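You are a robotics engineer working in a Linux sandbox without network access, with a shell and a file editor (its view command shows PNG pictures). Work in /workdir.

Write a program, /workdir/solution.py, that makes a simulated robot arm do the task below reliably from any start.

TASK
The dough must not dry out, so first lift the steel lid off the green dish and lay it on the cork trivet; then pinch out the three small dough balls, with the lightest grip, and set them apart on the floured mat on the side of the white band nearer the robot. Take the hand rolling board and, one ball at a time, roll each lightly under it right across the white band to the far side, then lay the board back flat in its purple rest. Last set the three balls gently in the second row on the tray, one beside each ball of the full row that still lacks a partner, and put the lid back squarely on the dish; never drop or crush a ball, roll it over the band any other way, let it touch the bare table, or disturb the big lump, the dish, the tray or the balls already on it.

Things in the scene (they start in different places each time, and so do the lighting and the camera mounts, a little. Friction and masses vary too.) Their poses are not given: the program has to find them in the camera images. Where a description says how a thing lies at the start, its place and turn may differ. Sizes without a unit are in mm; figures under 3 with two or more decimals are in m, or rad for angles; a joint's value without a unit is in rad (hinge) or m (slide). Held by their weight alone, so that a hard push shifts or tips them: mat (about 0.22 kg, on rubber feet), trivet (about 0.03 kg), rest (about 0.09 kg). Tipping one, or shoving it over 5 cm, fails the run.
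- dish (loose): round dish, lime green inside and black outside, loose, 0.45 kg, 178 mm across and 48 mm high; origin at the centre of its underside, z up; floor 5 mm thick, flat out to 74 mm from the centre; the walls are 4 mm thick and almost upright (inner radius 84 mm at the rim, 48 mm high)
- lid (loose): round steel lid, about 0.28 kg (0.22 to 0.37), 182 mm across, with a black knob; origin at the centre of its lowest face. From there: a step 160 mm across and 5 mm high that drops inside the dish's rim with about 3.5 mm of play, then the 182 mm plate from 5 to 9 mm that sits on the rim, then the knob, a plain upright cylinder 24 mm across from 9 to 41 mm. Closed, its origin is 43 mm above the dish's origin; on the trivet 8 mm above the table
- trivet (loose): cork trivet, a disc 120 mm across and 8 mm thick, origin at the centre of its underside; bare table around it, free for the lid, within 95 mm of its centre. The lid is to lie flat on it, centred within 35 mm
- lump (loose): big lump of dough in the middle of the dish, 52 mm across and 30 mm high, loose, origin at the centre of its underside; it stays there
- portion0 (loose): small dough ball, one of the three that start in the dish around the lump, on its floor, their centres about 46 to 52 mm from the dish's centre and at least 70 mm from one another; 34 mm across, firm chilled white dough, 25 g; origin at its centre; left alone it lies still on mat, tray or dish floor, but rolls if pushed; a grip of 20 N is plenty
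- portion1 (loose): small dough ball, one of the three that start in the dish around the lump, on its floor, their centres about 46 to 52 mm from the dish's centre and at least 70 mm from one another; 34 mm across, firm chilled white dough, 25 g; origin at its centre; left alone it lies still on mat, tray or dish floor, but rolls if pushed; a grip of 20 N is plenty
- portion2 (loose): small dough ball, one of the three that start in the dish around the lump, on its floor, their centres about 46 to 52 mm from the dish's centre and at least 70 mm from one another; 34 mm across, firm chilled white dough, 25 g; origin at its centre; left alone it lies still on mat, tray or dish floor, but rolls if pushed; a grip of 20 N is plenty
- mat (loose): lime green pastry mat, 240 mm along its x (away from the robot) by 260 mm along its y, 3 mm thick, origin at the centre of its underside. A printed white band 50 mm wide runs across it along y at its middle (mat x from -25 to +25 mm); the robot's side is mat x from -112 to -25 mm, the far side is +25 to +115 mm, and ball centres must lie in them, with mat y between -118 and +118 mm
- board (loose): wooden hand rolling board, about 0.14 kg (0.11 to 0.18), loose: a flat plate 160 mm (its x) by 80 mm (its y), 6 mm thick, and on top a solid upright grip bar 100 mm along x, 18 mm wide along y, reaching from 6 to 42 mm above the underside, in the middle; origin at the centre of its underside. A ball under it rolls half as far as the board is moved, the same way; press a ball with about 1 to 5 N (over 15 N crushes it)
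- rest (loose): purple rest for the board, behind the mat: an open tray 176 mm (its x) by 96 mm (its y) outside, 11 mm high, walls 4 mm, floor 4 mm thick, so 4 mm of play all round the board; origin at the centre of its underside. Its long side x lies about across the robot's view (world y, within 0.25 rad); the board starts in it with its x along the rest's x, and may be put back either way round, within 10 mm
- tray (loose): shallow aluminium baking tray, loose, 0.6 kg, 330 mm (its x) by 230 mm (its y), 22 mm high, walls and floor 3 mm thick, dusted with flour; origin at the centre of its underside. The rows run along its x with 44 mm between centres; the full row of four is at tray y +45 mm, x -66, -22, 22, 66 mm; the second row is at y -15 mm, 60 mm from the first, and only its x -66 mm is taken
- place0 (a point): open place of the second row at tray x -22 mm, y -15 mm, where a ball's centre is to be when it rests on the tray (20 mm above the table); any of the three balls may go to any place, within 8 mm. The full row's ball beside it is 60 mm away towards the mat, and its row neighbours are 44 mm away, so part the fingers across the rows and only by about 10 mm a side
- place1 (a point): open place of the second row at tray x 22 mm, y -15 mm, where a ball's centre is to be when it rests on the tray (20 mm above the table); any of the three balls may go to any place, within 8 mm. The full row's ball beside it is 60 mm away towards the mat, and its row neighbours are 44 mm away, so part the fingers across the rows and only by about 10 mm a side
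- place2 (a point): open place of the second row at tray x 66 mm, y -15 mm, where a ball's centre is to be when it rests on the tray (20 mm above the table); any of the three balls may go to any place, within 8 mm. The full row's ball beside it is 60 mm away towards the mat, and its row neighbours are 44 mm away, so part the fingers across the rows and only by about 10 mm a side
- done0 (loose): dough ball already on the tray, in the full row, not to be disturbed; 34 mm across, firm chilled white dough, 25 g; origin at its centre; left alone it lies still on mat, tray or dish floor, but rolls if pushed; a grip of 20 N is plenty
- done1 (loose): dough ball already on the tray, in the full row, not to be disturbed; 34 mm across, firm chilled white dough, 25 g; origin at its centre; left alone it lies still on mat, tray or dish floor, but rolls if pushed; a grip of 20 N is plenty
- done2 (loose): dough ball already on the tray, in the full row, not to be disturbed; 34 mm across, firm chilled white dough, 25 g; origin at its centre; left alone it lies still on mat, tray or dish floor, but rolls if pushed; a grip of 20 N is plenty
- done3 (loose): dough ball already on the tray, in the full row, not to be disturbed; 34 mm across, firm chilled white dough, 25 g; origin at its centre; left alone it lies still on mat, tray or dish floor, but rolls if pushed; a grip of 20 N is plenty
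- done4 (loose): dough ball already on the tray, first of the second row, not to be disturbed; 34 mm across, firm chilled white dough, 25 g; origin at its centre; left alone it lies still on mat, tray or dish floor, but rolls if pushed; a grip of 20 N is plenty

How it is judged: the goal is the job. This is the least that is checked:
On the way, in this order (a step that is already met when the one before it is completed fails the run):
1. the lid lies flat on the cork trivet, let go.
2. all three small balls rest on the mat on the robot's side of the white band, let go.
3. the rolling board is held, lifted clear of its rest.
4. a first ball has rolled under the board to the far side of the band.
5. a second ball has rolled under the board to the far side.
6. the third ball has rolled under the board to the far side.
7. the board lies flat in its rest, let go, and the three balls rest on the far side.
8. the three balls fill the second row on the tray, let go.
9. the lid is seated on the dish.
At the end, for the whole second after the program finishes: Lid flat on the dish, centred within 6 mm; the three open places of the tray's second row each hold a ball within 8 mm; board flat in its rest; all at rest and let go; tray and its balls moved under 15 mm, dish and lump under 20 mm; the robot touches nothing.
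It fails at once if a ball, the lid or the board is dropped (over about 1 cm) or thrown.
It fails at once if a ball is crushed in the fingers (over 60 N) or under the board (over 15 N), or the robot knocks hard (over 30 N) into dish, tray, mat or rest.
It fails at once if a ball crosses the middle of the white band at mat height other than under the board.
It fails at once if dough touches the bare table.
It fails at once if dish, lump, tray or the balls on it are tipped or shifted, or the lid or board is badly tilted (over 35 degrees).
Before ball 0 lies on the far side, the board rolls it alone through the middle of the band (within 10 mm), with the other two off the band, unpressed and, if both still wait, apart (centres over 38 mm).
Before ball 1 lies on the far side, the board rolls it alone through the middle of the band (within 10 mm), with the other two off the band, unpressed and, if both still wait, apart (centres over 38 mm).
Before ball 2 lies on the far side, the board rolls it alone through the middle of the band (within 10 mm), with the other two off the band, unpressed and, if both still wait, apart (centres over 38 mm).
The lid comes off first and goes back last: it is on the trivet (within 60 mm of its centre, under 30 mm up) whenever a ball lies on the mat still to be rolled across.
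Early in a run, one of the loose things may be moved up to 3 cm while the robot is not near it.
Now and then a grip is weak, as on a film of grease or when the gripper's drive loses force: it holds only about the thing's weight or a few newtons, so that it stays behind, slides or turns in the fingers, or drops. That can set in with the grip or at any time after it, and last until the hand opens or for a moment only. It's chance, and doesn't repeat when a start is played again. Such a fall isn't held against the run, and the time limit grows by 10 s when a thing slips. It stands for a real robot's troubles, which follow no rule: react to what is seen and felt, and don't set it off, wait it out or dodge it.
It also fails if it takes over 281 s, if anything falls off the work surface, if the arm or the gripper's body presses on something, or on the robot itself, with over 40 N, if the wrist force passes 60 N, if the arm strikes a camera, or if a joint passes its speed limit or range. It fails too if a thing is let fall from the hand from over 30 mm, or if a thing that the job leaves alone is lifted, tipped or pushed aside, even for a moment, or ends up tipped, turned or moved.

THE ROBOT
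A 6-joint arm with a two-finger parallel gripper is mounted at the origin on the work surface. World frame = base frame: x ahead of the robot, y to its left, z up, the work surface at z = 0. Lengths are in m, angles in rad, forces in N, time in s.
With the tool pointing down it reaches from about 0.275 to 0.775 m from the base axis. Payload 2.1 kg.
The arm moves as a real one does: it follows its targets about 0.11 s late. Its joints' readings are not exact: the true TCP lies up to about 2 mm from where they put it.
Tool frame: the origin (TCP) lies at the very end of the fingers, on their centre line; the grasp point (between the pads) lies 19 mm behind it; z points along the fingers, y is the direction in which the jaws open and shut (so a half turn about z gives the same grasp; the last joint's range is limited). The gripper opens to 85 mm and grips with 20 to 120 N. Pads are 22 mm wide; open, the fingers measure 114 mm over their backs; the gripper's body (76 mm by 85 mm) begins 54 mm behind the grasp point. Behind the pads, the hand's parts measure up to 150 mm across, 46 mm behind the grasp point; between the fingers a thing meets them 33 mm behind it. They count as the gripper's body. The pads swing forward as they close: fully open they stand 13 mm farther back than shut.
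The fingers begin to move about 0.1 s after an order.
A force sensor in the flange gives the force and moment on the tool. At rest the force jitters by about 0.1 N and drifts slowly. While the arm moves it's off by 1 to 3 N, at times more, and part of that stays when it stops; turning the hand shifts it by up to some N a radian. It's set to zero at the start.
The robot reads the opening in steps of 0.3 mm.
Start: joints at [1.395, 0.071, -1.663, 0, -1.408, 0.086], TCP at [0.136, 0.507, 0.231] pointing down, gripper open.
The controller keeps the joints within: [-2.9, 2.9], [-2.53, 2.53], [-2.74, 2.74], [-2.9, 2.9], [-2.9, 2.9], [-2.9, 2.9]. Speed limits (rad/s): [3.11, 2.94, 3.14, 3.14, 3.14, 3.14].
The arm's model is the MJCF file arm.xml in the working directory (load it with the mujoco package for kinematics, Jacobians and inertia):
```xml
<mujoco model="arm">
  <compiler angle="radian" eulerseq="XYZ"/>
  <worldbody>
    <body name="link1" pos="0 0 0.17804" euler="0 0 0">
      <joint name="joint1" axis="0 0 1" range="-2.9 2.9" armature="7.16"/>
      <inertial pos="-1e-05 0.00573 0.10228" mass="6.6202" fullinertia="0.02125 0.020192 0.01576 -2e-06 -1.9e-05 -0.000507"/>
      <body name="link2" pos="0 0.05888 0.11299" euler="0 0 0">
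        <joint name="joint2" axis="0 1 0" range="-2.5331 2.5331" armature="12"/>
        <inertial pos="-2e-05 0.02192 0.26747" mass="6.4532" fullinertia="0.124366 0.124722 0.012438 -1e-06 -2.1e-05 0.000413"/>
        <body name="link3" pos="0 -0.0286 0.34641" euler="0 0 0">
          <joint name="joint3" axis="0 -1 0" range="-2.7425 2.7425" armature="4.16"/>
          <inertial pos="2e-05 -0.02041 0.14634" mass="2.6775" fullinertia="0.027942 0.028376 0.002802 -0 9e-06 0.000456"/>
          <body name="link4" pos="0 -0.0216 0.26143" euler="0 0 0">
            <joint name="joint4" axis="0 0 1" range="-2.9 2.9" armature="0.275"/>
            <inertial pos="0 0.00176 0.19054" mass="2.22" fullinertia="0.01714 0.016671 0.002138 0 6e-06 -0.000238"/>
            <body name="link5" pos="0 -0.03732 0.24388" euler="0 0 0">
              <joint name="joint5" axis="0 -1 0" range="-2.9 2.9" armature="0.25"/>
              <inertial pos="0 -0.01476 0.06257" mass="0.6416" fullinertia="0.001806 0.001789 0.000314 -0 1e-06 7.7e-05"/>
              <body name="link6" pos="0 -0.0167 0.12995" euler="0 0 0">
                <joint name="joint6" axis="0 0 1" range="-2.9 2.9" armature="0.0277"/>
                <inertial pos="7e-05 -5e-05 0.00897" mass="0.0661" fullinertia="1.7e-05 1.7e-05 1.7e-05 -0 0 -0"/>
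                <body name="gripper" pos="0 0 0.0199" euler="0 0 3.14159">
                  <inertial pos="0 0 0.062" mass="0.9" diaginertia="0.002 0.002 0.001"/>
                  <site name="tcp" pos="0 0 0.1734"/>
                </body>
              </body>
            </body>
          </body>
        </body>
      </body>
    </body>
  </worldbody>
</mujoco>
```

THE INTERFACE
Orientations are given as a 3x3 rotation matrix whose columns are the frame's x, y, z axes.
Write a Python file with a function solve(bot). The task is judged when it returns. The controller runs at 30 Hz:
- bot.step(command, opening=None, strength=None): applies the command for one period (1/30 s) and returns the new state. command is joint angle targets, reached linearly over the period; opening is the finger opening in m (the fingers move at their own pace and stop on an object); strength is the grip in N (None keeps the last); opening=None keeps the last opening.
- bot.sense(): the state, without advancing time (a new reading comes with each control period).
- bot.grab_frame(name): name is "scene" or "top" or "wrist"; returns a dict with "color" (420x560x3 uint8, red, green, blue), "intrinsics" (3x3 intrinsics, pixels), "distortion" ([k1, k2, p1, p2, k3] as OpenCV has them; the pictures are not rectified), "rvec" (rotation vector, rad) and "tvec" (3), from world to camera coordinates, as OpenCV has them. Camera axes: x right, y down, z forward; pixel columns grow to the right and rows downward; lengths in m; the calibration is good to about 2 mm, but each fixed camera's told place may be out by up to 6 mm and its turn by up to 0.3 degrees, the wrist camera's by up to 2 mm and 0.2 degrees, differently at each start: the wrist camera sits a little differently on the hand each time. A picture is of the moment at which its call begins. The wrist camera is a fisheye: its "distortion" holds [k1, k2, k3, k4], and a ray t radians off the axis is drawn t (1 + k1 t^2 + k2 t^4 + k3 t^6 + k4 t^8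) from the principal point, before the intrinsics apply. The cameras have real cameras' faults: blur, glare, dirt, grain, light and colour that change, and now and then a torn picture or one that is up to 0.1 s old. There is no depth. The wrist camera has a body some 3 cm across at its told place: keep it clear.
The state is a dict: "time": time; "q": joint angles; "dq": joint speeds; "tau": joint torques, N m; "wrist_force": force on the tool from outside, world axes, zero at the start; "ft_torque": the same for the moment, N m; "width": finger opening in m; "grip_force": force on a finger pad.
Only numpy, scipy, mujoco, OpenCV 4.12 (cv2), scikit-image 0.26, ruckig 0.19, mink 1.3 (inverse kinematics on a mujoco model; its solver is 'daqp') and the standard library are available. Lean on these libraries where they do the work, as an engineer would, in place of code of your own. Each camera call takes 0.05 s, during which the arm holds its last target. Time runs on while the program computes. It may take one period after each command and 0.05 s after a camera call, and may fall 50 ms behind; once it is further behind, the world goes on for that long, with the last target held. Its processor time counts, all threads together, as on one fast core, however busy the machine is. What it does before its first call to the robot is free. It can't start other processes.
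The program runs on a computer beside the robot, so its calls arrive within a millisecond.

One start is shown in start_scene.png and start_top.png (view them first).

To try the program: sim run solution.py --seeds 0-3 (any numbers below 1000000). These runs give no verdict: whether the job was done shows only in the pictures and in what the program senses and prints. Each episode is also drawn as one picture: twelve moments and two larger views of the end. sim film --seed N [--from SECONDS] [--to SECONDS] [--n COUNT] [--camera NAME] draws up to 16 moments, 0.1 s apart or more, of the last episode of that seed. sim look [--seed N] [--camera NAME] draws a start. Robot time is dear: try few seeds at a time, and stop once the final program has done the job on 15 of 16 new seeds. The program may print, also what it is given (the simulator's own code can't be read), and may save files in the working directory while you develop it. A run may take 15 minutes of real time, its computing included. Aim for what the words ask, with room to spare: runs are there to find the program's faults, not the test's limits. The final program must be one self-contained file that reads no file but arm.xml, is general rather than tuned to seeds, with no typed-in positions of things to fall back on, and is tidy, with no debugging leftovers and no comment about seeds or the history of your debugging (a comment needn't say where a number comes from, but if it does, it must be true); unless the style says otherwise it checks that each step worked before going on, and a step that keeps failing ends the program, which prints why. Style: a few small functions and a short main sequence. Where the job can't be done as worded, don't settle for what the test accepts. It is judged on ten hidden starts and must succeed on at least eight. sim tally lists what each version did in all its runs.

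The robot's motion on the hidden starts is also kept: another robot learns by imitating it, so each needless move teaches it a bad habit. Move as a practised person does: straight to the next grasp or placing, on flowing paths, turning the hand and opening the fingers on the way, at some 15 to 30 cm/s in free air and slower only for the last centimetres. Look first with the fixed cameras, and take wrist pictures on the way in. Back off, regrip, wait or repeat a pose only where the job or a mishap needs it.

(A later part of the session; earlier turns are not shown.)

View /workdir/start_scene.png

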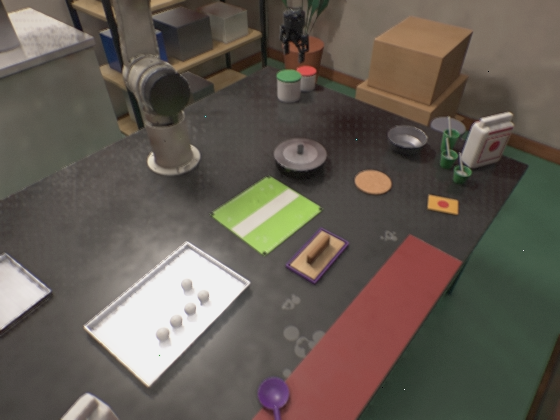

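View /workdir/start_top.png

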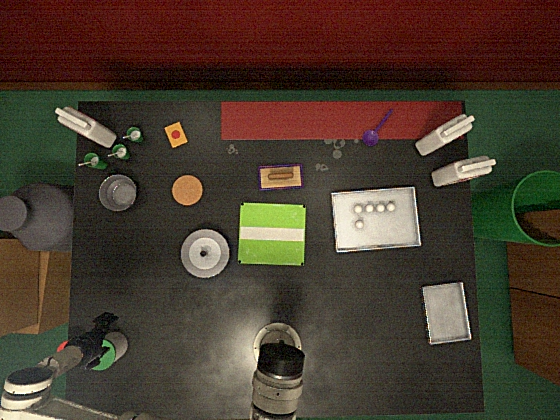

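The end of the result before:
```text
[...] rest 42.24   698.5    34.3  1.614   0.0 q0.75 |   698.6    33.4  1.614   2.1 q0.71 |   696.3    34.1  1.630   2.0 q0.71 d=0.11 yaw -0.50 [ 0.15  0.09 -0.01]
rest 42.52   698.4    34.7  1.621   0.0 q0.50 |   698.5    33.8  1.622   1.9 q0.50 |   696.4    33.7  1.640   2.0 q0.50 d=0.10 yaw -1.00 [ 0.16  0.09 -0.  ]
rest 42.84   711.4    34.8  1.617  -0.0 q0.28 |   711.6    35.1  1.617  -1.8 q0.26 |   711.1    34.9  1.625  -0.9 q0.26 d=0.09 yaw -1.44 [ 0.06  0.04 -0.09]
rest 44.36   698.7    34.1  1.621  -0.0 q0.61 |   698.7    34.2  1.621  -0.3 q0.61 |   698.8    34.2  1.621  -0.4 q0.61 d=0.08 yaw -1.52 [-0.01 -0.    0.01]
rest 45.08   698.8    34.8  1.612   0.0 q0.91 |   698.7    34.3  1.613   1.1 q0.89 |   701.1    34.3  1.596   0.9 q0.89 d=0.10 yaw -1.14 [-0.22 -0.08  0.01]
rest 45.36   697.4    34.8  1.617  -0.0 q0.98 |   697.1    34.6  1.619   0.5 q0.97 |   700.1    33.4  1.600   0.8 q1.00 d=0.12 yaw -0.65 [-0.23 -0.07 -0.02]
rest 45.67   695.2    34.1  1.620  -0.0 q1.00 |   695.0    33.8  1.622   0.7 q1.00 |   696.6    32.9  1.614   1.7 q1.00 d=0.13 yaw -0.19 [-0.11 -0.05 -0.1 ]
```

```bash
cd /workdir; cp solution.py dev/v1.py; cat > solution.py <<'E'
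"""Uncover the dough, roll three balls across the mat's band, row them on the tray, cover the dough.

Things are found by their known outlines: roughly with the fixed cameras, then closely with the
wrist camera on the way in. Units are m, rad, N and s; a place on the table is the complex x + iy.
"""
from collections import deque, namedtuple

import cv2
import mink
import mujoco
import numpy as np
import ruckig

cv2.setNumThreads(1)

Pose = namedtuple("Pose", "xy yaw z")
# width: of the part gripped; height: of the fingertips over the thing's origin when gripping it.
Grip = namedtuple("Grip", "width opening strength height")

PERIOD, SHUTTER, LAG = 1 / 30, 0.05, 0.11
FLANGE = 0.173  # from the fingertips to the force sensor
TRIES = 4

BALL_R, LUMP_R, DISH_R, LID_R = 0.017, 0.026, 0.089, 0.091
LID_ON_DISH, LID_ON_TRIVET, BOARD_IN_REST = 0.043, 0.008, 0.004
BALL_IN_DISH, BALL_ON_MAT, BALL_ON_TRAY = 0.022, 0.020, 0.020
PLACES = np.array([-0.022, 0.022, 0.066]) - 0.015j
ROWED = np.r_[np.array([-0.066, -0.022, 0.022, 0.066]) + 0.045j, -0.066 - 0.015j]
LANES = (0.075, 0.0, -0.075)  # mat y of the three balls
RUN_UP = 0.052  # a ball starts and ends this far from the middle of the band
PRESS = 3.0

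KNOB = Grip(0.024, 0.056, 30, 0.014)
BAR = Grip(0.018, 0.050, 70, 0.011)
PINCH = Grip(0.034, 0.052, 20, -0.011)


class Mishap(Exception):
    """A step went wrong and may be tried again, after looking for the thing that is `lost`."""

    def __init__(self, why, lost=None):
        super().__init__(why)
        self.lost = lost


def turn(angle):
    return np.exp(1j * angle)


def within(frame, xy):
    return frame.xy + xy * turn(frame.yaw)


def seen_from(frame, xy):
    return (xy - frame.xy) * turn(-frame.yaw)


# ---------------------------------------------------------------- outlines

# Points and outward normals at height z. Going outward the colour mix `tint` falls (or, if not
# `signed`, changes either way). With `ball` set it is the silhouette of a ball at that place.
Edge = namedtuple("Edge", "points normals z tint signed ball", defaults=(True, None))
GREY, LIME, BROWN = np.float32([[1 / 3, 1 / 3, 1 / 3], [0, 1, -1], [1, 0, -1]])


def ring(radius, z, tint, signed=True, count=64):
    normals = turn(np.arange(count) * 2 * np.pi / count)
    return Edge(radius * normals, normals, z, tint, signed)


def sphere(centre, z, tint, signed=True):
    return ring(BALL_R, z, tint, signed, 32)._replace(ball=centre)


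def box(length, width, z, tint, flanks=True):
    s = np.linspace(-0.45, 0.45, 16)
    half = np.r_[length / 2 + 1j * width * s, (length * s + 0.5j * width) if flanks else []]
    normals = np.repeat([1, 1j], len(s))[:len(half)]
    return Edge(np.r_[half, -half], np.r_[normals, -normals], z, tint)


def is_round(shape):
    return np.ptp(abs(shape[0].points)) < 1e-6


LID = [ring(LID_R, 0.008, GREY, False)]
DISH = [ring(DISH_R, 0.048, LIME)]
TRIVET = [ring(0.060, 0.008, BROWN), ring(0.060, 0.008, GREY, False)]
MAT = [box(0.240, 0.260, 0.003, LIME), box(0.050, 0.260, 0.003, -LIME, flanks=False)]
BOARD = [box(0.160, 0.080, 0.006, BROWN)]
REST = [box(0.176, 0.096, 0.011, -LIME)]
TRAY = [box(0.333, 0.233, 0.022, GREY)]
ROWS = [sphere(centre, BALL_ON_TRAY, GREY, False) for centre in ROWED]
BALL_ON_GREEN, BALL_ON_GREY = [sphere(0, 0, -LIME)], [sphere(0, 0, GREY, False)]


# ---------------------------------------------------------------- vision

class View:
    """One picture with its camera, and the pose of the hand when it was taken."""

    def __init__(self, frame, fisheye, hand):
        self.image = cv2.GaussianBlur(np.float32(frame["color"]), (0, 0), 0.6)
        self.rvec, self.tvec = np.array(frame["rvec"], float), np.array(frame["tvec"], float).ravel()
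        self.rot = cv2.Rodrigues(self.rvec)[0]
        eye = -self.rot.T @ self.tvec
        self.xy, self.z, self.hand = complex(*eye[:2]), eye[2], hand
        self.lens = np.array(frame["intrinsics"], float), np.array(frame["distortion"], float)
        self.model = cv2.fisheye if fisheye else cv2

    def plan(self, corner, z, cell, size):
        """A square bird's-eye picture of the level z."""
        level = np.c_[self.rot[:, :2] * cell, self.rot @ [corner.real, corner.imag, z] + self.tvec]
        maps = self.model.initUndistortRectifyMap(
            *self.lens, np.linalg.inv(level), np.eye(3), (size, size), cv2.CV_32FC1)
        return cv2.remap(self.image, *maps, cv2.INTER_LINEAR, borderMode=cv2.BORDER_REPLICATE)

    def colours(self, xy, z):
        points = np.stack([xy.real, xy.imag, np.full(xy.shape, z)], -1).reshape(-1, 1, 3)
        pixels = self.model.projectPoints(points, self.rvec, self.tvec, *self.lens)[0]
        pixels = np.float32(pixels).reshape(-1, xy.shape[-1], 2)
        colours = cv2.remap(self.image, pixels, None, cv2.INTER_LINEAR, borderMode=cv2.BORDER_REPLICATE)
        return colours.reshape(*xy.shape, 3)

    def grain(self, xy, z):
        """The size of a pixel at that place."""
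        return np.hypot(abs(xy - self.xy), self.z - z) / self.lens[0][0, 0]

    def outline(self, edge, pose):
        """The edge's points and normals on its level; a ball's silhouette is an ellipse there."""
        if edge.ball is None:
            return within(pose, edge.points), edge.normals * turn(pose.yaw)
        ray, height = within(pose, edge.ball) - self.xy, self.z - pose.z - edge.z
        squared = height ** 2 - BALL_R ** 2
        minor = BALL_R * height / np.sqrt(squared)
        major = minor * np.sqrt(1 + abs(ray) ** 2 / squared)
        n, axis = edge.normals, turn(np.angle(ray))
        points = self.xy + ray * height ** 2 / squared + axis * (major * n.real + 1j * minor * n.imag)
        return points, axis * turn(np.angle(minor * n.real + 1j * major * n.imag))


def two_channels(field):
    return np.float32(np.dstack([field.real, field.imag]))


def match(shape, view, guess, reach, yaws, cell):
    """How well (up to 1) the picture's gradients follow the shape, per yaw and per place on a grid."""
    n = int(round(reach / cell))
    steps = np.arange(-n, n + 1) * cell
    places = guess.xy + steps + 1j * steps[:, None]
    scores = np.zeros((len(yaws),) + places.shape, np.float32)
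    for edge in shape:
        outlines = [view.outline(edge, guess._replace(yaw=yaw)) for yaw in yaws]
        m = int(max(abs(points - guess.xy).max() for points, _ in outlines) / cell) + 2
        plan = view.plan(guess.xy - (n + m) * cell * (1 + 1j), guess.z + edge.z, cell, 2 * (n + m) + 1)
        tint = cv2.GaussianBlur(np.log(plan + 30) @ edge.tint, (0, 0), 1.0)
        slope = (cv2.Sobel(tint, -1, 1, 0) + 1j * cv2.Sobel(tint, -1, 0, 1)) / 8
        power = 1 if edge.signed else 2  # squaring a direction drops its sign
        field = two_channels((slope / np.hypot(abs(slope), 0.03)) ** power)
        for score, (points, normals) in zip(scores, outlines):
            at = (points - guess.xy) / cell + (m + 0.5) * (1 + 1j)
            template = np.zeros((2 * m + 1,) * 2, complex)
            np.add.at(template, (at.imag.astype(int), at.real.astype(int)), (-normals) ** power)
            score += cv2.matchTemplate(field, two_channels(template), cv2.TM_CCORR)
    return scores / sum(len(edge.points) for edge in shape), places


def edge_offsets(view, edge, pose, span):
    """Per point: how x, y, yaw, z and blur would move it outward, where its edge is, how clear it is."""
    points, normals = view.outline(edge, pose)
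    z = pose.z + edge.z
    pitch = view.grain(pose.xy, z) / 2
    n = int(span / pitch) + 3
    along = np.arange(-n, n + 1) * pitch
    beside = np.array([-1.5j, 1.5j])[:, None, None] * pitch
    tint = view.colours(points[:, None] + normals[:, None] * (along + beside), z).mean(0) @ edge.tint
    fall = tint[:, :-2] - tint[:, 2:]
    fall = fall if edge.signed else abs(fall)
    inner = fall[:, 1:-1]
    peaks = np.where((inner >= fall[:, :-2]) & (inner >= fall[:, 2:]), inner, 0)
    rows, best = np.arange(len(points)), (peaks * np.exp(-0.5 * (along[2:-2] / span) ** 2)).argmax(1)
    a, b, c = (fall[rows, best + k] for k in range(3))
    offsets = along[best + 2] + pitch * np.clip(0.5 * (c - a) / np.maximum(2 * b - a - c, 1e-6), -1, 1)
    motions = [np.ones_like(points), np.full_like(points, 1j), 1j * (points - pose.xy),
               (points - view.xy) / (view.z - z), normals]
    return (motions * normals.conj()).real.T, offsets, np.clip(peaks[rows, best] / 6, 0, 1) ** 2


def refine(shape, view, pose, span, free_z=False):
    """Fit the shape to the edges near it. Gives the pose and the share of the outline that was seen."""
    grain = view.grain(pose.xy, pose.z)
    ridge = np.diag([1e-2, 1e-2, 1e6 if is_round(shape) else 1e-6, *((1e-1, 1e6) if free_z else (1e6, 2))])
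    for reach in np.maximum([span, span / 2, 0], 2 * grain):
        slopes, offsets, clarity = map(np.concatenate, zip(*(edge_offsets(view, e, pose, reach) for e in shape)))
        step = np.zeros(5)
        for scale in np.geomspace(reach, 0.7 * grain, 6):
            weight = clarity / (1 + ((offsets - slopes @ step) / scale) ** 2) ** 2
            step = np.linalg.solve(slopes.T * weight @ slopes + ridge, slopes.T @ (weight * offsets))
        pose = Pose(pose.xy + complex(*step[:2]), pose.yaw + step[2], pose.z + np.clip(step[3], -0.02, 0.02))
    return pose, np.mean(clarity * (abs(offsets - slopes @ step) < grain))


def search(shape, views, guess, reach, swing, cell, levels=(0.0,), allowed=None):
    """The best match in all the views together, which need not agree exactly. Gives pose and score."""
    turns = 0 if is_round(shape) else int(np.ceil(swing * abs(shape[0].points).max() / cell / 2))
    yaws = guess.yaw + np.arange(-turns, turns + 1) * swing / max(turns, 1)
    found = []
    for z in guess.z + np.array(levels):
        total = 0
        for view in views:
            scores, places = match(shape, view, guess._replace(z=z), reach, yaws, cell)
            total = total + scores + np.array([cv2.dilate(score, np.ones((3, 3))) for score in scores])
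        total = np.where(allowed(places) if allowed else True, total / (2 * len(views)), -1)
        k, i, j = np.unravel_index(total.argmax(), total.shape)
        found.append((Pose(places[i, j], yaws[k], z), total[k, i, j]))
    return max(found, key=lambda pair: pair[1])


class Thing:
    """A thing's outlines (tried in turn) and where it is believed to be."""

    def __init__(self, name, shapes, pose, grip=None):
        self.name, self.shapes, self.grip = name, shapes, grip
        self.size = abs(shapes[0][0].points).max()
        self.sightings = []
        self.put(pose)

    def put(self, pose, astray=False):
        """A thing `astray` has fallen somewhere, and may lie tilted at an unknown height."""
        self.pose = self.latest = pose
        self.astray = astray

    def spot(self, view, guess, reach, free_z=False):
        cell = max(self.size / 30, 0.0015)
        levels = (-0.012, 0.0, 0.012) if free_z else (0.0,)
        for shape in self.shapes:
            pose, _ = search(shape, [view], guess, reach, 0.1, cell, levels)
            pose, share = refine(shape, view, pose, 2 * cell, free_z)
            if share > (0.45 if self.grip is PINCH else 0.3):
                return pose
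        return None

    def look(self, view):
        """Believe a wrist picture only if it agrees with the one before: some are old or torn."""
        pose = self.spot(view, self.pose, 0.028 if self.grip is PINCH else 0.04, self.astray)
        if pose is None:
            return False
        agreed, self.latest = abs(pose.xy - self.latest.xy) < 0.004, pose
        if agreed:
            self.pose = pose
            if abs(view.xy - pose.xy) < 0.14:
                self.sightings.append((view.hand.yaw, pose.xy))
        return agreed

    def seen_at(self, yaw):
        """Where the wrist camera would put the thing at that hand yaw: its own error turns with it."""
        near = [(seen, xy) for seen, xy in self.sightings if abs(xy - self.pose.xy) < 0.01]
        if not near:
            return self.pose.xy
        rows = [[1, turn(seen)] for seen, _ in near] + [[0, 0.3]]
        centre, error = np.linalg.lstsq(rows, [xy for _, xy in near] + [0])[0]
        return centre + error * turn(yaw)


class Table:
    """Everything on the table, as far as it is known."""

    def __init__(self, views):
        self.things, self.balls = [], []
        self.mat = self.find(views, "mat", MAT, 0, 0, 0.25)
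        self.tray = self.find(views, "tray", TRAY, 0, 0, np.pi / 2)
        self.lid = self.find(views, "lid", LID, LID_ON_DISH, grip=KNOB)
        self.board = self.find(views, "board", BOARD, BOARD_IN_REST, np.pi / 2, 0.25, BAR)
        self.trivet = self.find(views, "trivet", TRIVET, 0)
        self.dish = Thing("dish", [DISH], self.lid.pose._replace(z=0))
        self.rest = Thing("rest", [REST], self.board.pose._replace(z=0))
        self.orient_tray(views)

    def find(self, views, name, shape, z, yaw=0.0, swing=0.0, grip=None):
        def allowed(xy):
            free = [abs(xy - other.pose.xy) > 0.16 for other in self.things]
            return np.all([abs(xy) > 0.26, abs(xy) < 0.8, *free], 0)

        cell = max(abs(shape[0].points).max() / 19, 0.005)
        pose, score = search(shape, views, Pose(0.5 + 0j, yaw, z), 0.6, swing, cell, allowed=allowed)
        if score < 0.2:
            raise Mishap(f"the fixed cameras do not show the {name}")
        self.things.append(Thing(name, [shape], pose, grip))
        return self.things[-1]

    def orient_tray(self, views):
        """The rim looks the same after a half turn; the balls on the tray do not."""
        halves, votes = np.array([0, np.pi]), 0
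        for view in views:
            pose, _ = refine(TRAY, view, self.tray.pose, 0.015)
            votes = votes + match(ROWS, view, pose, 0.006, pose.yaw + halves, 0.003)[0].max((1, 2))
        self.tray.put(self.tray.pose._replace(yaw=self.tray.pose.yaw + halves[votes.argmax()]))

    def find_balls(self, views):
        def allowed(xy):
            apart = [abs(xy - ball.pose.xy) > 0.06 for ball in self.balls]
            return np.all([abs(abs(xy - centre.xy) - 0.049) < 0.01, *apart], 0)

        centre = self.dish.pose._replace(z=BALL_IN_DISH)
        for _ in range(3):
            pose, _ = search(BALL_ON_GREEN, views, centre, 0.06, 0, 0.003, allowed=allowed)
            self.balls.append(Thing("ball", [BALL_ON_GREEN, BALL_ON_GREY], pose, PINCH))

    def dough_around(self, ball):
        """Place and radius of every other piece of dough."""
        places = [other.pose.xy for other in self.balls if other is not ball] + list(within(self.tray.pose, ROWED))
        return [(xy, BALL_R) for xy in places] + [(self.dish.pose.xy, LUMP_R)]

    def in_dish(self, thing):
        return abs(thing.pose.xy - self.dish.pose.xy) < DISH_R

    def on_mat(self, ball):
        return seen_from(self.mat.pose, ball.pose.xy)

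    def find_ball_again(self, ball, views):
        def allowed(xy):
            apart = [abs(xy - other) > radius + 0.01 for other, radius in self.dough_around(ball)]
            return np.all([abs(xy) > 0.27, abs(xy) < 0.78, abs(xy - self.lid.pose.xy) > 0.03, *apart], 0)

        guess = ball.pose._replace(z=BALL_ON_MAT)
        ball.put(max((search(shape, views, guess, 0.35, 0, 0.003, allowed=allowed) for shape in ball.shapes),
                     key=lambda pair: pair[1])[0])
        mat, tray = self.on_mat(ball), seen_from(self.tray.pose, ball.pose.xy)
        raised = abs(mat.real) < 0.12 and abs(mat.imag) < 0.13 or abs(tray.real) < 0.165 and abs(tray.imag) < 0.115
        ball.put(ball.pose._replace(z=BALL_IN_DISH if self.in_dish(ball) else BALL_ON_MAT if raised else BALL_R))

    def find_again(self, thing, views):
        if thing in self.balls:
            return self.find_ball_again(thing, views)
        guess, levels = thing.pose._replace(z=0), (0.004, 0.024, 0.044) if thing.grip else (0.0,)
        swing = np.pi / 2 if thing is self.board else 0.2
        thing.put(search(thing.shapes[0], views, guess, 0.2, swing, 0.005, levels)[0], astray=bool(thing.grip))
        for owner, seat, play, z in ((self.lid, self.dish, 0.009, LID_ON_DISH),
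                                     (self.lid, self.trivet, 0.045, LID_ON_TRIVET),
                                     (self.board, self.rest, 0.009, BOARD_IN_REST)):
            if thing is owner and abs(thing.pose.xy - seat.pose.xy) < play:
                thing.put(thing.pose._replace(z=z))


# ---------------------------------------------------------------- motion

class Stroke:
    """A smooth straight move by `delta` (x, y, z, yaw). Strokes overlap in time and add up to arcs."""

    def __init__(self, delta, start, speed):
        self.delta, self.start = np.array(delta, float), start
        self.length = max(np.linalg.norm(self.delta[:3]), 0.19 * abs(self.delta[3]), 1e-6)
        request, self.path = ruckig.InputParameter(1), ruckig.Trajectory(1)
        request.target_position = [self.length]
        request.max_velocity, request.max_acceleration, request.max_jerk = [speed], [3 * speed], [12 * speed]
        ruckig.Ruckig(1).calculate(request, self.path)

    @property
    def end(self):
        return self.start + self.path.duration

    def left(self, time):
        done = self.path.at_time(np.clip(time - self.start, 0, self.path.duration))[0][0]
        return self.delta * (1 - done / self.length)

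    def time_at(self, distance):
        times = np.linspace(0, self.path.duration, 30)
        return self.start + np.interp(distance, [self.path.at_time(t)[0][0] for t in times], times)


class Arm:
    """Runs strokes with the hand pointing down, and notices when the thing held is lost."""

    def __init__(self, bot):
        model = mujoco.MjModel.from_xml_path("arm.xml")
        self.planned, self.measured = mink.Configuration(model), mink.Configuration(model)
        self.task = mink.FrameTask("tcp", "site", position_cost=1.0, orientation_cost=1.0)
        self.bot, self.state = bot, bot.sense()
        self.planned.update(self.state["q"])
        self.clock = self.clear_at = 0.0
        self.strokes, self.forces = [], deque([0.0] * 7, maxlen=7)
        self.opening, self.strength = self.state["width"], PINCH.strength
        self.held = self.offset = None  # the thing in the fingers, and its pose relative to the hand
        hand = self.hand()
        self.end = np.array([hand.xy.real, hand.xy.imag, hand.z, hand.yaw])

    @property
    def goal(self):
        """Where the hand will be when all its strokes are done."""
        return Pose(complex(*self.end[:2]), self.end[3], self.end[2])

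    def hand(self):
        self.measured.update(self.state["q"])
        tcp = self.measured.get_transform_frame_to_world("tcp", "site").as_matrix()
        return Pose(complex(*tcp[:2, 3]), np.arctan2(tcp[1, 0], tcp[0, 0]), tcp[2, 3])

    def load(self, hand):
        """The pose of the thing held, with the hand at that pose."""
        return Pose(within(hand, self.offset.xy), hand.yaw + self.offset.yaw, hand.z + self.offset.z)

    def nearest_yaw(self, xy, yaw):
        """Of the equal grasps a half turn apart, the nearest that the last joint can reach at xy."""
        options = yaw + np.pi * np.arange(-4, 5)
        options = options[abs(options - np.angle(xy)) < 2.4]
        return options[abs(options - self.goal.yaw).argmin()]

    def push(self, xy=0j, z=0.0, yaw=0.0, start=0.0, speed=0.28):
        stroke = Stroke([xy.real, xy.imag, z, yaw], max(start, self.clock), speed)
        self.strokes.append(stroke)
        self.end += stroke.delta
        return stroke

    def steer(self, xy, yaw):
        return self.push(xy - self.goal.xy, yaw=yaw - self.goal.yaw, start=self.clear_at)

    def rise(self, clear, top):
        """Start up to `top`; the next move sideways may begin as the fingertips pass `clear`."""
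        low = self.goal.z
        self.clear_at = self.push(z=top - low).time_at(clear - low) - 0.12

    def target(self, time):
        return self.end - sum(stroke.left(time) for stroke in self.strokes)

    def tick(self, pace=1.0, lead=0.0):
        self.clock += PERIOD * pace
        self.strokes = [stroke for stroke in self.strokes if stroke.end > self.clock]
        *position, yaw = self.target(self.clock + lead)
        down = mink.SO3.from_rpy_radians(np.pi, 0, yaw)
        self.task.set_target(mink.SE3.from_rotation_and_translation(down, np.array(position)))
        for _ in range(2):
            self.planned.integrate_inplace(mink.solve_ik(self.planned, [self.task], 1.0, "daqp", 1e-9), 1.0)
        self.state = self.bot.step(self.planned.q, self.opening, self.strength)
        self.forces.append(self.state["wrist_force"][2])
        if self.held and self.state["width"] < self.held.grip.width - 0.008:
            thing, self.held = self.held, None
            thing.put(self.load(self.hand()))
            raise Mishap(f"the {thing.name} slipped out of the fingers", thing)

    def until(self, time):
        while self.clock < time:
            self.tick()

    def stop(self, ticks=0):
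        for pace in np.linspace(1, 0, ticks + 2)[1:-1]:
            self.tick(pace)
        self.end, self.strokes = self.target(self.clock), []

    def snap(self, camera="wrist"):
        """The target is held during a picture, so run half that time ahead to keep the motion even."""
        self.tick(lead=SHUTTER / 2)
        self.clock += SHUTTER
        return View(self.bot.grab_frame(camera), camera == "wrist", self.hand())


# ---------------------------------------------------------------- skills

def approach(arm, aim, hover, watch, subject):
    """Arc over to aim() at height `hover`, correcting by wrist pictures until `watch` is content."""
    across = arm.steer(*aim())
    sink = arm.push(z=hover - arm.goal.z, start=arm.clear_at)
    if sink.delta[2] < 0:
        sink.start = max(sink.start, across.end - sink.path.duration)
    arrival = max(across.end, sink.end)
    for count, moment in enumerate(np.r_[-0.9, np.arange(-0.5, 1.0, 0.2)]):
        arm.until(max(arrival + moment - PERIOD, arm.clock + 0.1))
        content = watch(arm.snap())
        fix = arm.steer(*aim())
        if content and count:
            return arm.until(max(arrival, fix.end + 0.05) - 0.35)
    raise Mishap(f"the wrist camera does not show the {subject.name}", subject)


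def grasp(arm, thing, aim, hover, also=()):
    """Fly in, close on the thing and check the grip. Things in `also` are looked at on the way."""
    def watch(view):
        return [each.look(view) for each in (*also, thing)][-1]

    grip = thing.grip
    arm.until(arm.clear_at)
    arm.opening = grip.opening + 0.015 * thing.astray
    approach(arm, aim, 0.11 if thing.astray else hover, watch, thing)
    down = arm.push(z=max(thing.pose.z, 0) + grip.height + 0.004 * thing.astray - arm.goal.z)
    tare = np.mean(arm.forces)
    while arm.clock < down.end - 0.05:
        arm.tick()
        if arm.forces[-1] - tare > 8:
            arm.stop()
            raise Mishap(f"the fingers met something on the way down to the {thing.name}", thing)
    arm.opening, arm.strength = 0.0, grip.strength
    widths, deadline = deque([1.0, 0.0], maxlen=2), arm.clock + 1.5
    while arm.clock < deadline and (np.ptp(widths) > 0.0005 or widths[-1] > grip.width + 0.004):
        arm.tick()
        widths.append(arm.state["width"])
    if abs(arm.state["width"] - grip.width) > 0.004:
        raise Mishap(f"the fingers missed the {thing.name}", thing)
    hand = arm.goal
    arm.held = thing
    arm.offset = Pose(seen_from(hand, thing.pose.xy).real + 0j, thing.pose.yaw - hand.yaw, thing.pose.z - hand.z)


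def check_hold(arm, view):
    """Measure how the lid or board sits in the hand, and mark it astray if it has slid or tilted."""
    thing, hand, guess = arm.held, view.hand, arm.load(view.hand)
    pose = thing.spot(view, guess, 0.012, free_z=True)
    if pose and abs(pose.z - guess.z) > 0.006:
        thing.astray = True
    elif pose:
        pose = thing.spot(view, guess, 0.012)
    if pose:
        arm.offset = Pose(seen_from(hand, pose.xy), pose.yaw - hand.yaw, pose.z - hand.z)


def carry(arm, aim, hover, subject, hidden=False):
    """Bring the thing held to aim(), its origin at height `hover`. A `hidden` goal may go unseen."""
    def aim_hand():
        xy, yaw = aim()
        return xy - arm.offset.xy * turn(yaw), yaw

    def watch(view):
        if arm.held.grip is not PINCH:
            check_hold(arm, view)
        return subject.look(view) or hidden

    approach(arm, aim_hand, hover - arm.offset.z, watch, subject)


def touch_down(arm, z, firm=8.0):
    """Lower the thing held, ever slower, until it touches near height z or is stopped above it.

    Gives how far above z it stopped, and the force reading from just before.
    """
    floor, speed, tare = z - arm.offset.z, 0.0, np.mean(arm.forces)
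    while arm.goal.z > floor - (0.012 if arm.held.astray else 0.004):
        above = max(arm.goal.z - floor - 0.001, 0)
        speed = min(speed + 0.6 * PERIOD, 0.005 + 2.5 * above + 60 * above ** 2)
        arm.end[2] -= speed * PERIOD
        arm.tick()
        before = np.mean(list(arm.forces)[:4])
        if arm.forces[-1] - tare > firm or above < 0.002 and arm.forces[-1] - before > 1.2:
            arm.end[2] += speed * LAG
            return arm.hand().z - floor, before
    raise Mishap(f"the {arm.held.name} touched nothing when lowered")


def seat(arm, aim, z):
    """Lower the lid or board into its seat; if an edge catches on the rim, edge away from that side."""
    nudge = 0j
    for _ in range(TRIES):
        force, moment = np.array(arm.state["wrist_force"]), np.array(arm.state["ft_torque"])
        gap, _ = touch_down(arm, z)
        force, moment = arm.state["wrist_force"] - force, arm.state["ft_torque"] - moment
        contact = (1j * complex(*moment[:2]) - FLANGE * complex(*force[:2])) / max(force[2], 1.0)
        if gap < 0.002 or arm.held.astray and abs(contact) < 0.025:
            return
        nudge -= 0.002 * turn(np.angle(contact))
        arm.until(arm.push(z=0.005).end)
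        check_hold(arm, arm.snap())
        xy, yaw = aim()
        arm.until(arm.steer(xy + nudge - arm.offset.xy * turn(yaw), yaw).end + LAG)
    raise Mishap(f"the {arm.held.name} will not go into its seat")


def release(arm, z, clear, top):
    """Let go with the fingers just clear of the thing, which now rests at height z, and start up."""
    thing, arm.held = arm.held, None
    thing.put(arm.load(arm.goal)._replace(z=z))
    arm.opening = thing.grip.width + (0.010 if thing.grip is PINCH else 0.024)
    deadline = arm.clock + 1.0
    while arm.clock < deadline and arm.state["width"] < thing.grip.width + 0.005:
        arm.tick()
    arm.rise(clear, top)


def confirm(arm, things, place=None, tolerance=None):
    """Check that the things lie where they were left, and the first within `tolerance` of `place`."""
    view = arm.snap()
    for thing in things:
        pose = thing.spot(view, thing.pose, 0.015)
        if pose:
            thing.put(pose)
        elif not any(thing.spot(arm.snap(camera), thing.pose, 0.015) for camera in ("scene", "top", "wrist")):
            raise Mishap(f"the {thing.name} is not where it was left", thing)
    if place is not None and abs(things[0].pose.xy - place) > tolerance:
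        raise Mishap(f"the {things[0].name} lies off its place")


def pinch(arm, table, ball, yaw):
    """Grasp a ball, turned no further from `yaw` than the fingers need to clear what is around it."""
    def aim():
        xy, dish = ball.pose.xy, table.dish.pose.xy
        if table.in_dish(ball):
            xy = dish + turn(np.angle(xy - dish)) * min(abs(xy - dish), 0.056)
        swings = np.linspace(-np.pi / 2, np.pi / 2, 61)
        corners = xy + turn(yaw + swings)[:, None] * fingers
        room = [abs(corners - other) - radius for other, radius in table.dough_around(ball)]
        room.append(0.083 - abs(corners - dish) if table.in_dish(ball) else abs(corners - dish) - DISH_R)
        ease = np.minimum(np.min(room, (0, 2)), 0.012) - 0.002 * abs(swings)
        return xy, arm.nearest_yaw(xy, yaw + swings[ease.argmax()])

    fingers = np.add.outer([-0.012, 0, 0.012], [-0.040j, -0.026j, 0.026j, 0.040j]).ravel()
    others = [other for other in table.balls if other is not ball and table.in_dish(other)]
    beside_dish = abs(ball.pose.xy - table.dish.pose.xy) < 0.14
    grasp(arm, ball, aim, 0.064 if beside_dish else 0.052, [table.dish, *others])
    arm.rise(*((0.058, 0.080) if beside_dish else (0.035, 0.070)))


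def lift_lid(arm, table, also):
    lid, yaw = table.lid, arm.nearest_yaw(table.lid.pose.xy, arm.goal.yaw)
    grasp(arm, lid, lambda: (lid.pose.xy, yaw), lid.pose.z + 0.058, also)
    arm.rise(0.068, 0.092)


# ---------------------------------------------------------------- the job

def uncover(arm, table):
    lid, dish, trivet = table.lid, table.dish, table.trivet

    def aim():
        xy = (trivet.pose.xy + trivet.latest.xy) / 2
        crowding = np.clip(LID_R + DISH_R + 0.012 - abs(xy - dish.pose.xy), 0, 0.02)
        return xy + crowding * turn(np.angle(xy - dish.pose.xy)), arm.goal.yaw

    if not arm.held:
        untouched = not lid.sightings
        lift_lid(arm, table, [trivet])
        if untouched:
            dish.put(lid.pose._replace(z=0))
        trivet.look(arm.snap())
    carry(arm, aim, 0.056, trivet, hidden=True)
    touch_down(arm, LID_ON_TRIVET)
    release(arm, LID_ON_TRIVET, 0.055, 0.095)
    confirm(arm, [lid], trivet.pose.xy, 0.03)


def ball_to_mat(arm, table, ball, lane):
    def aim():
        xy = within(table.mat.pose, -RUN_UP + 1j * lane)
        return xy, np.clip(arm.goal.yaw, np.angle(xy) - 2.6, np.angle(xy) + 2.6)

    if not arm.held:
        pinch(arm, table, ball, arm.goal.yaw)
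    carry(arm, aim, 0.062, table.mat)
    touch_down(arm, BALL_ON_MAT, firm=4.0)
    release(arm, BALL_ON_MAT, 0.042, 0.090)
    confirm(arm, [ball], aim()[0], 0.009)


def roll(arm, table, ball):
    """The board travels twice as far as the ball, so the ball starts as far ahead as it ends behind."""
    mat, board = table.mat, table.board
    quarter = arm.nearest_yaw(mat.pose.xy, mat.pose.yaw - arm.offset.yaw) + arm.offset.yaw - mat.pose.yaw

    def way():
        return (RUN_UP - table.on_mat(ball).real) * turn(mat.pose.yaw)

    carry(arm, lambda: (ball.pose.xy - way() / 2, mat.pose.yaw + quarter - arm.offset.yaw), 0.056, mat, hidden=True)
    if not board.astray:
        gap, tare = touch_down(arm, BALL_ON_MAT + BALL_R, firm=4.0)
        board.astray = abs(gap) > 0.003
    if not board.astray:
        stroke, level = arm.push(2 * way(), speed=0.085), arm.goal.z
        ball.put(ball.pose._replace(xy=ball.pose.xy + way()))
        while arm.clock < stroke.end:
            arm.end[2] = max(arm.end[2] + 0.0006 * (arm.forces[-1] - tare - PRESS) * PERIOD, level - 0.004)
            arm.tick()
        arm.until(arm.clock + 0.05)
    arm.rise(0.054, 0.074)


def roll_balls(arm, table):
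    """A board that has shifted in the fingers goes back to its rest, to be taken afresh."""
    board, rest = table.board, table.rest

    def waiting():
        return [ball for ball in table.balls if table.on_mat(ball).real < 0.035]

    def aim():
        return rest.seen_at(home), rest.pose.yaw + half - arm.offset.yaw

    if not arm.held:
        if not waiting() and not board.astray and abs(board.pose.xy - rest.pose.xy) < 0.007:
            return
        grasp(arm, board, lambda: (board.pose.xy, arm.nearest_yaw(board.pose.xy, board.pose.yaw)), 0.060, [rest])
        arm.rise(0.028, 0.076)
    home = arm.nearest_yaw(rest.pose.xy, rest.pose.yaw)
    for ball in sorted(waiting(), key=lambda ball: -table.on_mat(ball).imag):
        if not board.astray:
            roll(arm, table, ball)
    half = np.pi * round((home + arm.offset.yaw - rest.pose.yaw) / np.pi)
    carry(arm, aim, 0.035, table.mat, hidden=True)
    arm.strength = KNOB.strength
    seat(arm, aim, BOARD_IN_REST)
    release(arm, BOARD_IN_REST, 0.050, 0.090)
    confirm(arm, [board, *table.balls], rest.pose.xy, 0.008)
    if waiting():
        raise Mishap("a ball has yet to cross the band")


def ball_to_tray(arm, table, ball, place):
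    def aim():
        xy = within(table.tray.pose, place)
        return xy, arm.nearest_yaw(xy, table.tray.pose.yaw)

    if not arm.held:
        pinch(arm, table, ball, aim()[1])
    carry(arm, aim, 0.064, table.tray)
    touch_down(arm, BALL_ON_TRAY, firm=4.0)
    release(arm, BALL_ON_TRAY, 0.042, 0.085)
    confirm(arm, [ball], aim()[0], 0.006)


def cover(arm, table):
    def aim():
        return table.dish.seen_at(arm.goal.yaw), arm.goal.yaw

    if not arm.held:
        lift_lid(arm, table, [table.dish])
    carry(arm, aim, 0.064, table.dish, hidden=True)
    seat(arm, aim, LID_ON_DISH)
    release(arm, LID_ON_DISH, 0.095, 0.125)
    confirm(arm, [table.lid], aim()[0], 0.0055)


def attempt(step, arm, table, *args):
    """Do a step. After a mishap, stop, rise clear, look for what was lost and try the step again."""
    mishap = None
    for _ in range(TRIES):
        try:
            if mishap:
                arm.stop(ticks=5)
                if not arm.held:
                    arm.opening = PINCH.opening
                arm.rise(0.10, 0.11)
                if mishap.lost:
                    arm.until(arm.clock + 0.7)
                    table.find_again(mishap.lost, [arm.snap(camera) for camera in ("top", "scene", "wrist")])
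            return step(arm, table, *args)
        except Mishap as new:
            mishap = new
            print(f"{step.__name__}: {mishap}")
    raise Mishap(f"{step.__name__} failed {TRIES} times, last because {mishap}")


def solve(bot):
    arm = Arm(bot)
    try:
        table = Table([arm.snap(camera) for camera in ("top", "scene")])
        attempt(uncover, arm, table)
        table.find_balls([arm.snap(camera) for camera in ("top", "scene")])
        for ball, lane in zip(table.balls, LANES):
            attempt(ball_to_mat, arm, table, ball, lane)
        attempt(roll_balls, arm, table)
        for ball, place in zip(table.balls[::-1], PLACES):
            attempt(ball_to_tray, arm, table, ball, place)
        attempt(cover, arm, table)
        print("Done.")
    except Mishap as why:
        print("Stopped:", why)
    arm.held = None
    arm.until(arm.clock + 0.8)
E
cat >> dev/rec_tail.py <<'E'
_now = [0.0]
def _wrap():
    g = globals()
    t0 = Arm.tick
    def tick(self, *a, **k):
        try: return t0(self, *a, **k)
        finally: _now[0] = self.state['time']
    Arm.tick = tick
    r0 = refine; last = [None]
    def rf(shape, view, pose, span, free_z=False):
        last[0] = r0(shape, view, pose, span, free_z); return last[0]
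    g['refine'] = rf
    s0 = Thing.spot
    def spot(self, view, guess, reach, free_z=False):
        p = s0(self, view, guess, reach, free_z); q, sh = last[0]
        print(f"  {_now[0]:6.2f} spot {self.name:6s} {q.xy.real*1e3:6.1f} {q.xy.imag*1e3:6.1f} yaw {q.yaw:6.3f} off {abs(q.xy-guess.xy)*1e3:4.1f} dz {(q.z-guess.z)*1e3:5.1f} q {sh:.2f} d {abs(view.xy-q.xy):.2f} hyaw {view.hand.yaw:.2f} {'free' if free_z else ''} {'' if p else 'NONE'}")
        return p
    Thing.spot = spot
    se0 = search
    def se(shape, views, *a, **k):
        r = se0(shape, views, *a, **k)
        if len(views) > 1: print(f"  {_now[0]:6.2f} search {r[0].xy*1e3:.0f} yaw {r[0].yaw:.2f} z {r[0].z:.3f} score {r[1]:.2f}")
        return r
    g['search'] = se
    td0 = touch_down
    def td(arm, z, **k):
        r = td0(arm, z, **k); print(f"  {_now[0]:6.2f} TOUCH {arm.held.name} gap {r[0]*1e3:.1f} offset {arm.offset.xy*1e3:.1f} {arm.offset.z*1e3:.1f}"); return r
    g['touch_down'] = td
    g0 = grasp
    def gr(arm, thing, *a, **k):
        g0(arm, thing, *a, **k); print(f"  {_now[0]:6.2f} GRASP {thing.name} w {arm.state['width']*1e3:.1f} yaw {arm.goal.yaw:.2f}")
    g['grasp'] = gr
    c0 = confirm
    def cf(arm, things, place=None, tolerance=None):
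        try: c0(arm, things, place, tolerance)
        finally: print(f"  {_now[0]:6.2f} CONFIRM {things[0].name} {abs(things[0].pose.xy-place)*1e3:.1f}")
    g['confirm'] = cf
    m0 = Mishap.__init__
    def mi(self, why, lost=None): m0(self, f'{why} [t={_now[0]:.1f}]', lost)
    Mishap.__init__ = mi
_wrap()
E
cat > dev/t5.py <<'E'
import sys,pickle,time; sys.path.insert(0,'.')
from solution import *
import solution
for s in range(16):
    log,_=pickle.load(open(f'data/s{s}.pkl','rb'))
    V=[View(f,False,None) for n,_,f in log[:2]]; t=time.time()
    T=Table(V); dt=time.time()-t
    votes=[match(ROWS,v,p,.006,p.yaw+np.array([0,np.pi]),.003)[0].max((1,2)).round(2) for v in V for p in [refine(TRAY,v,T.tray.pose,.015)[0]]]
    print(s,*[f'{t.name} {t.pose.xy*1e3:.0f} {t.pose.yaw:.2f}' for t in T.things],votes,round(dt,2))
E
OMP_NUM_THREADS=1 python dev/t5.py
```

```text
0 mat 464-9j 0.00 tray 469-362j -1.36 lid 400+290j 0.00 board 705-15j 1.40 trivet 590+385j 0.00 [array([0.14, 0.  ], dtype=float32), array([ 0.23, -0.  ], dtype=float32)] 0.58
1 mat 464+44j 0.00 tray 490-352j -0.10 lid 400+300j 0.00 board 695+40j 1.57 trivet 615+365j 0.00 [array([0.34, 0.01], dtype=float32), array([0.56, 0.01], dtype=float32)] 0.67
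2 mat 473-107j 0.00 tray 459-404j 0.21 lid 380+270j 0.00 board 680-150j 1.65 trivet 585+355j 0.00 [array([0.86, 0.02], dtype=float32), array([0.69, 0.06], dtype=float32)] 0.64
3 mat 482-18j 0.00 tray 562-362j 0.73 lid 370+260j 0.00 board 715-35j 1.57 trivet 640+310j 0.00 [array([0.68, 0.02], dtype=float32), array([ 0.42, -0.  ], dtype=float32)] 0.64
4 mat 456-27j 0.00 tray 490-321j 0.10 lid 415+305j 0.00 board 680-35j 1.82 trivet 595+350j 0.00 [array([0.1 , 0.01], dtype=float32), array([0.26, 0.03], dtype=float32)] 0.65
5 mat 473-80j 0.00 tray 469-362j 0.00 lid 415+285j 0.00 board 680-60j 1.57 trivet 600+385j 0.00 [array([0.2 , 0.06], dtype=float32), array([-0.02,  0.05], dtype=float32)] 0.66
6 mat 482-18j 0.00 tray 531-290j 0.00 lid 370+275j 0.00 board 710+0j 1.57 trivet 615+340j 0.00 [array([0.35, 0.05], dtype=float32), array([0.41, 0.03], dtype=float32)] 0.64
7 mat 482-27j 0.00 tray 479-321j 0.10 lid 440+220j 0.00 board 705-40j 1.32 trivet 645+285j 0.00 [array([0.42, 0.01], dtype=float32), array([0.47, 0.05], dtype=float32)] 0.65
8 mat 464+98j 0.00 tray 521-280j 0.94 lid 415+335j 0.00 board 700+100j 1.40 trivet 585+380j 0.00 [array([0.26, 0.02], dtype=float32), array([0.49, 0.02], dtype=float32)] 0.65
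9 mat 429+44j 0.00 tray 521-342j 0.94 lid 385+310j 0.00 board 640+15j 1.57 trivet 590+415j 0.00 [array([0.01, 0.  ], dtype=float32), array([0.41, 0.17], dtype=float32)] 0.64
10 mat 456-44j 0.00 tray 469-331j 0.10 lid 415+265j 0.00 board 695-80j 1.74 trivet 605+390j 0.00 [array([0.26, 0.03], dtype=float32), array([0.43, 0.02], dtype=float32)] 0.66
11 mat 464-44j 0.00 tray 500-404j -1.47 lid 380+250j 0.00 board 700-90j 1.74 trivet 600+295j 0.00 [array([0.2, 0. ], dtype=float32), array([0.2 , 0.04], dtype=float32)] 0.66
12 mat 473-71j 0.00 tray 490-394j -1.57 lid 370+340j 0.00 board 680-55j 1.74 trivet 575+430j 0.00 [array([0.28, 0.02], dtype=float32), array([0.39, 0.  ], dtype=float32)] 0.66
13 mat 482+0j 0.00 tray 510-290j -0.10 lid 375+275j 0.00 board 685-25j 1.74 trivet 640+320j 0.00 [array([0.52, 0.09], dtype=float32), array([ 0.41, -0.01], dtype=float32)] 0.66
14 mat 482-44j 0.00 tray 459-311j -0.10 lid 400+265j 0.00 board 710-5j 1.82 trivet 600+395j 0.00 [array([0.51, 0.01], dtype=float32), array([0.79, 0.02], dtype=float32)] 0.64
15 mat 464-62j 0.00 tray 448-445j 0.31 lid 375+295j 0.00 board 685-90j 1.32 trivet 575+415j 0.00 [array([0.2, 0. ], dtype=float32), array([0.6 , 0.01], dtype=float32)] 0.65
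```

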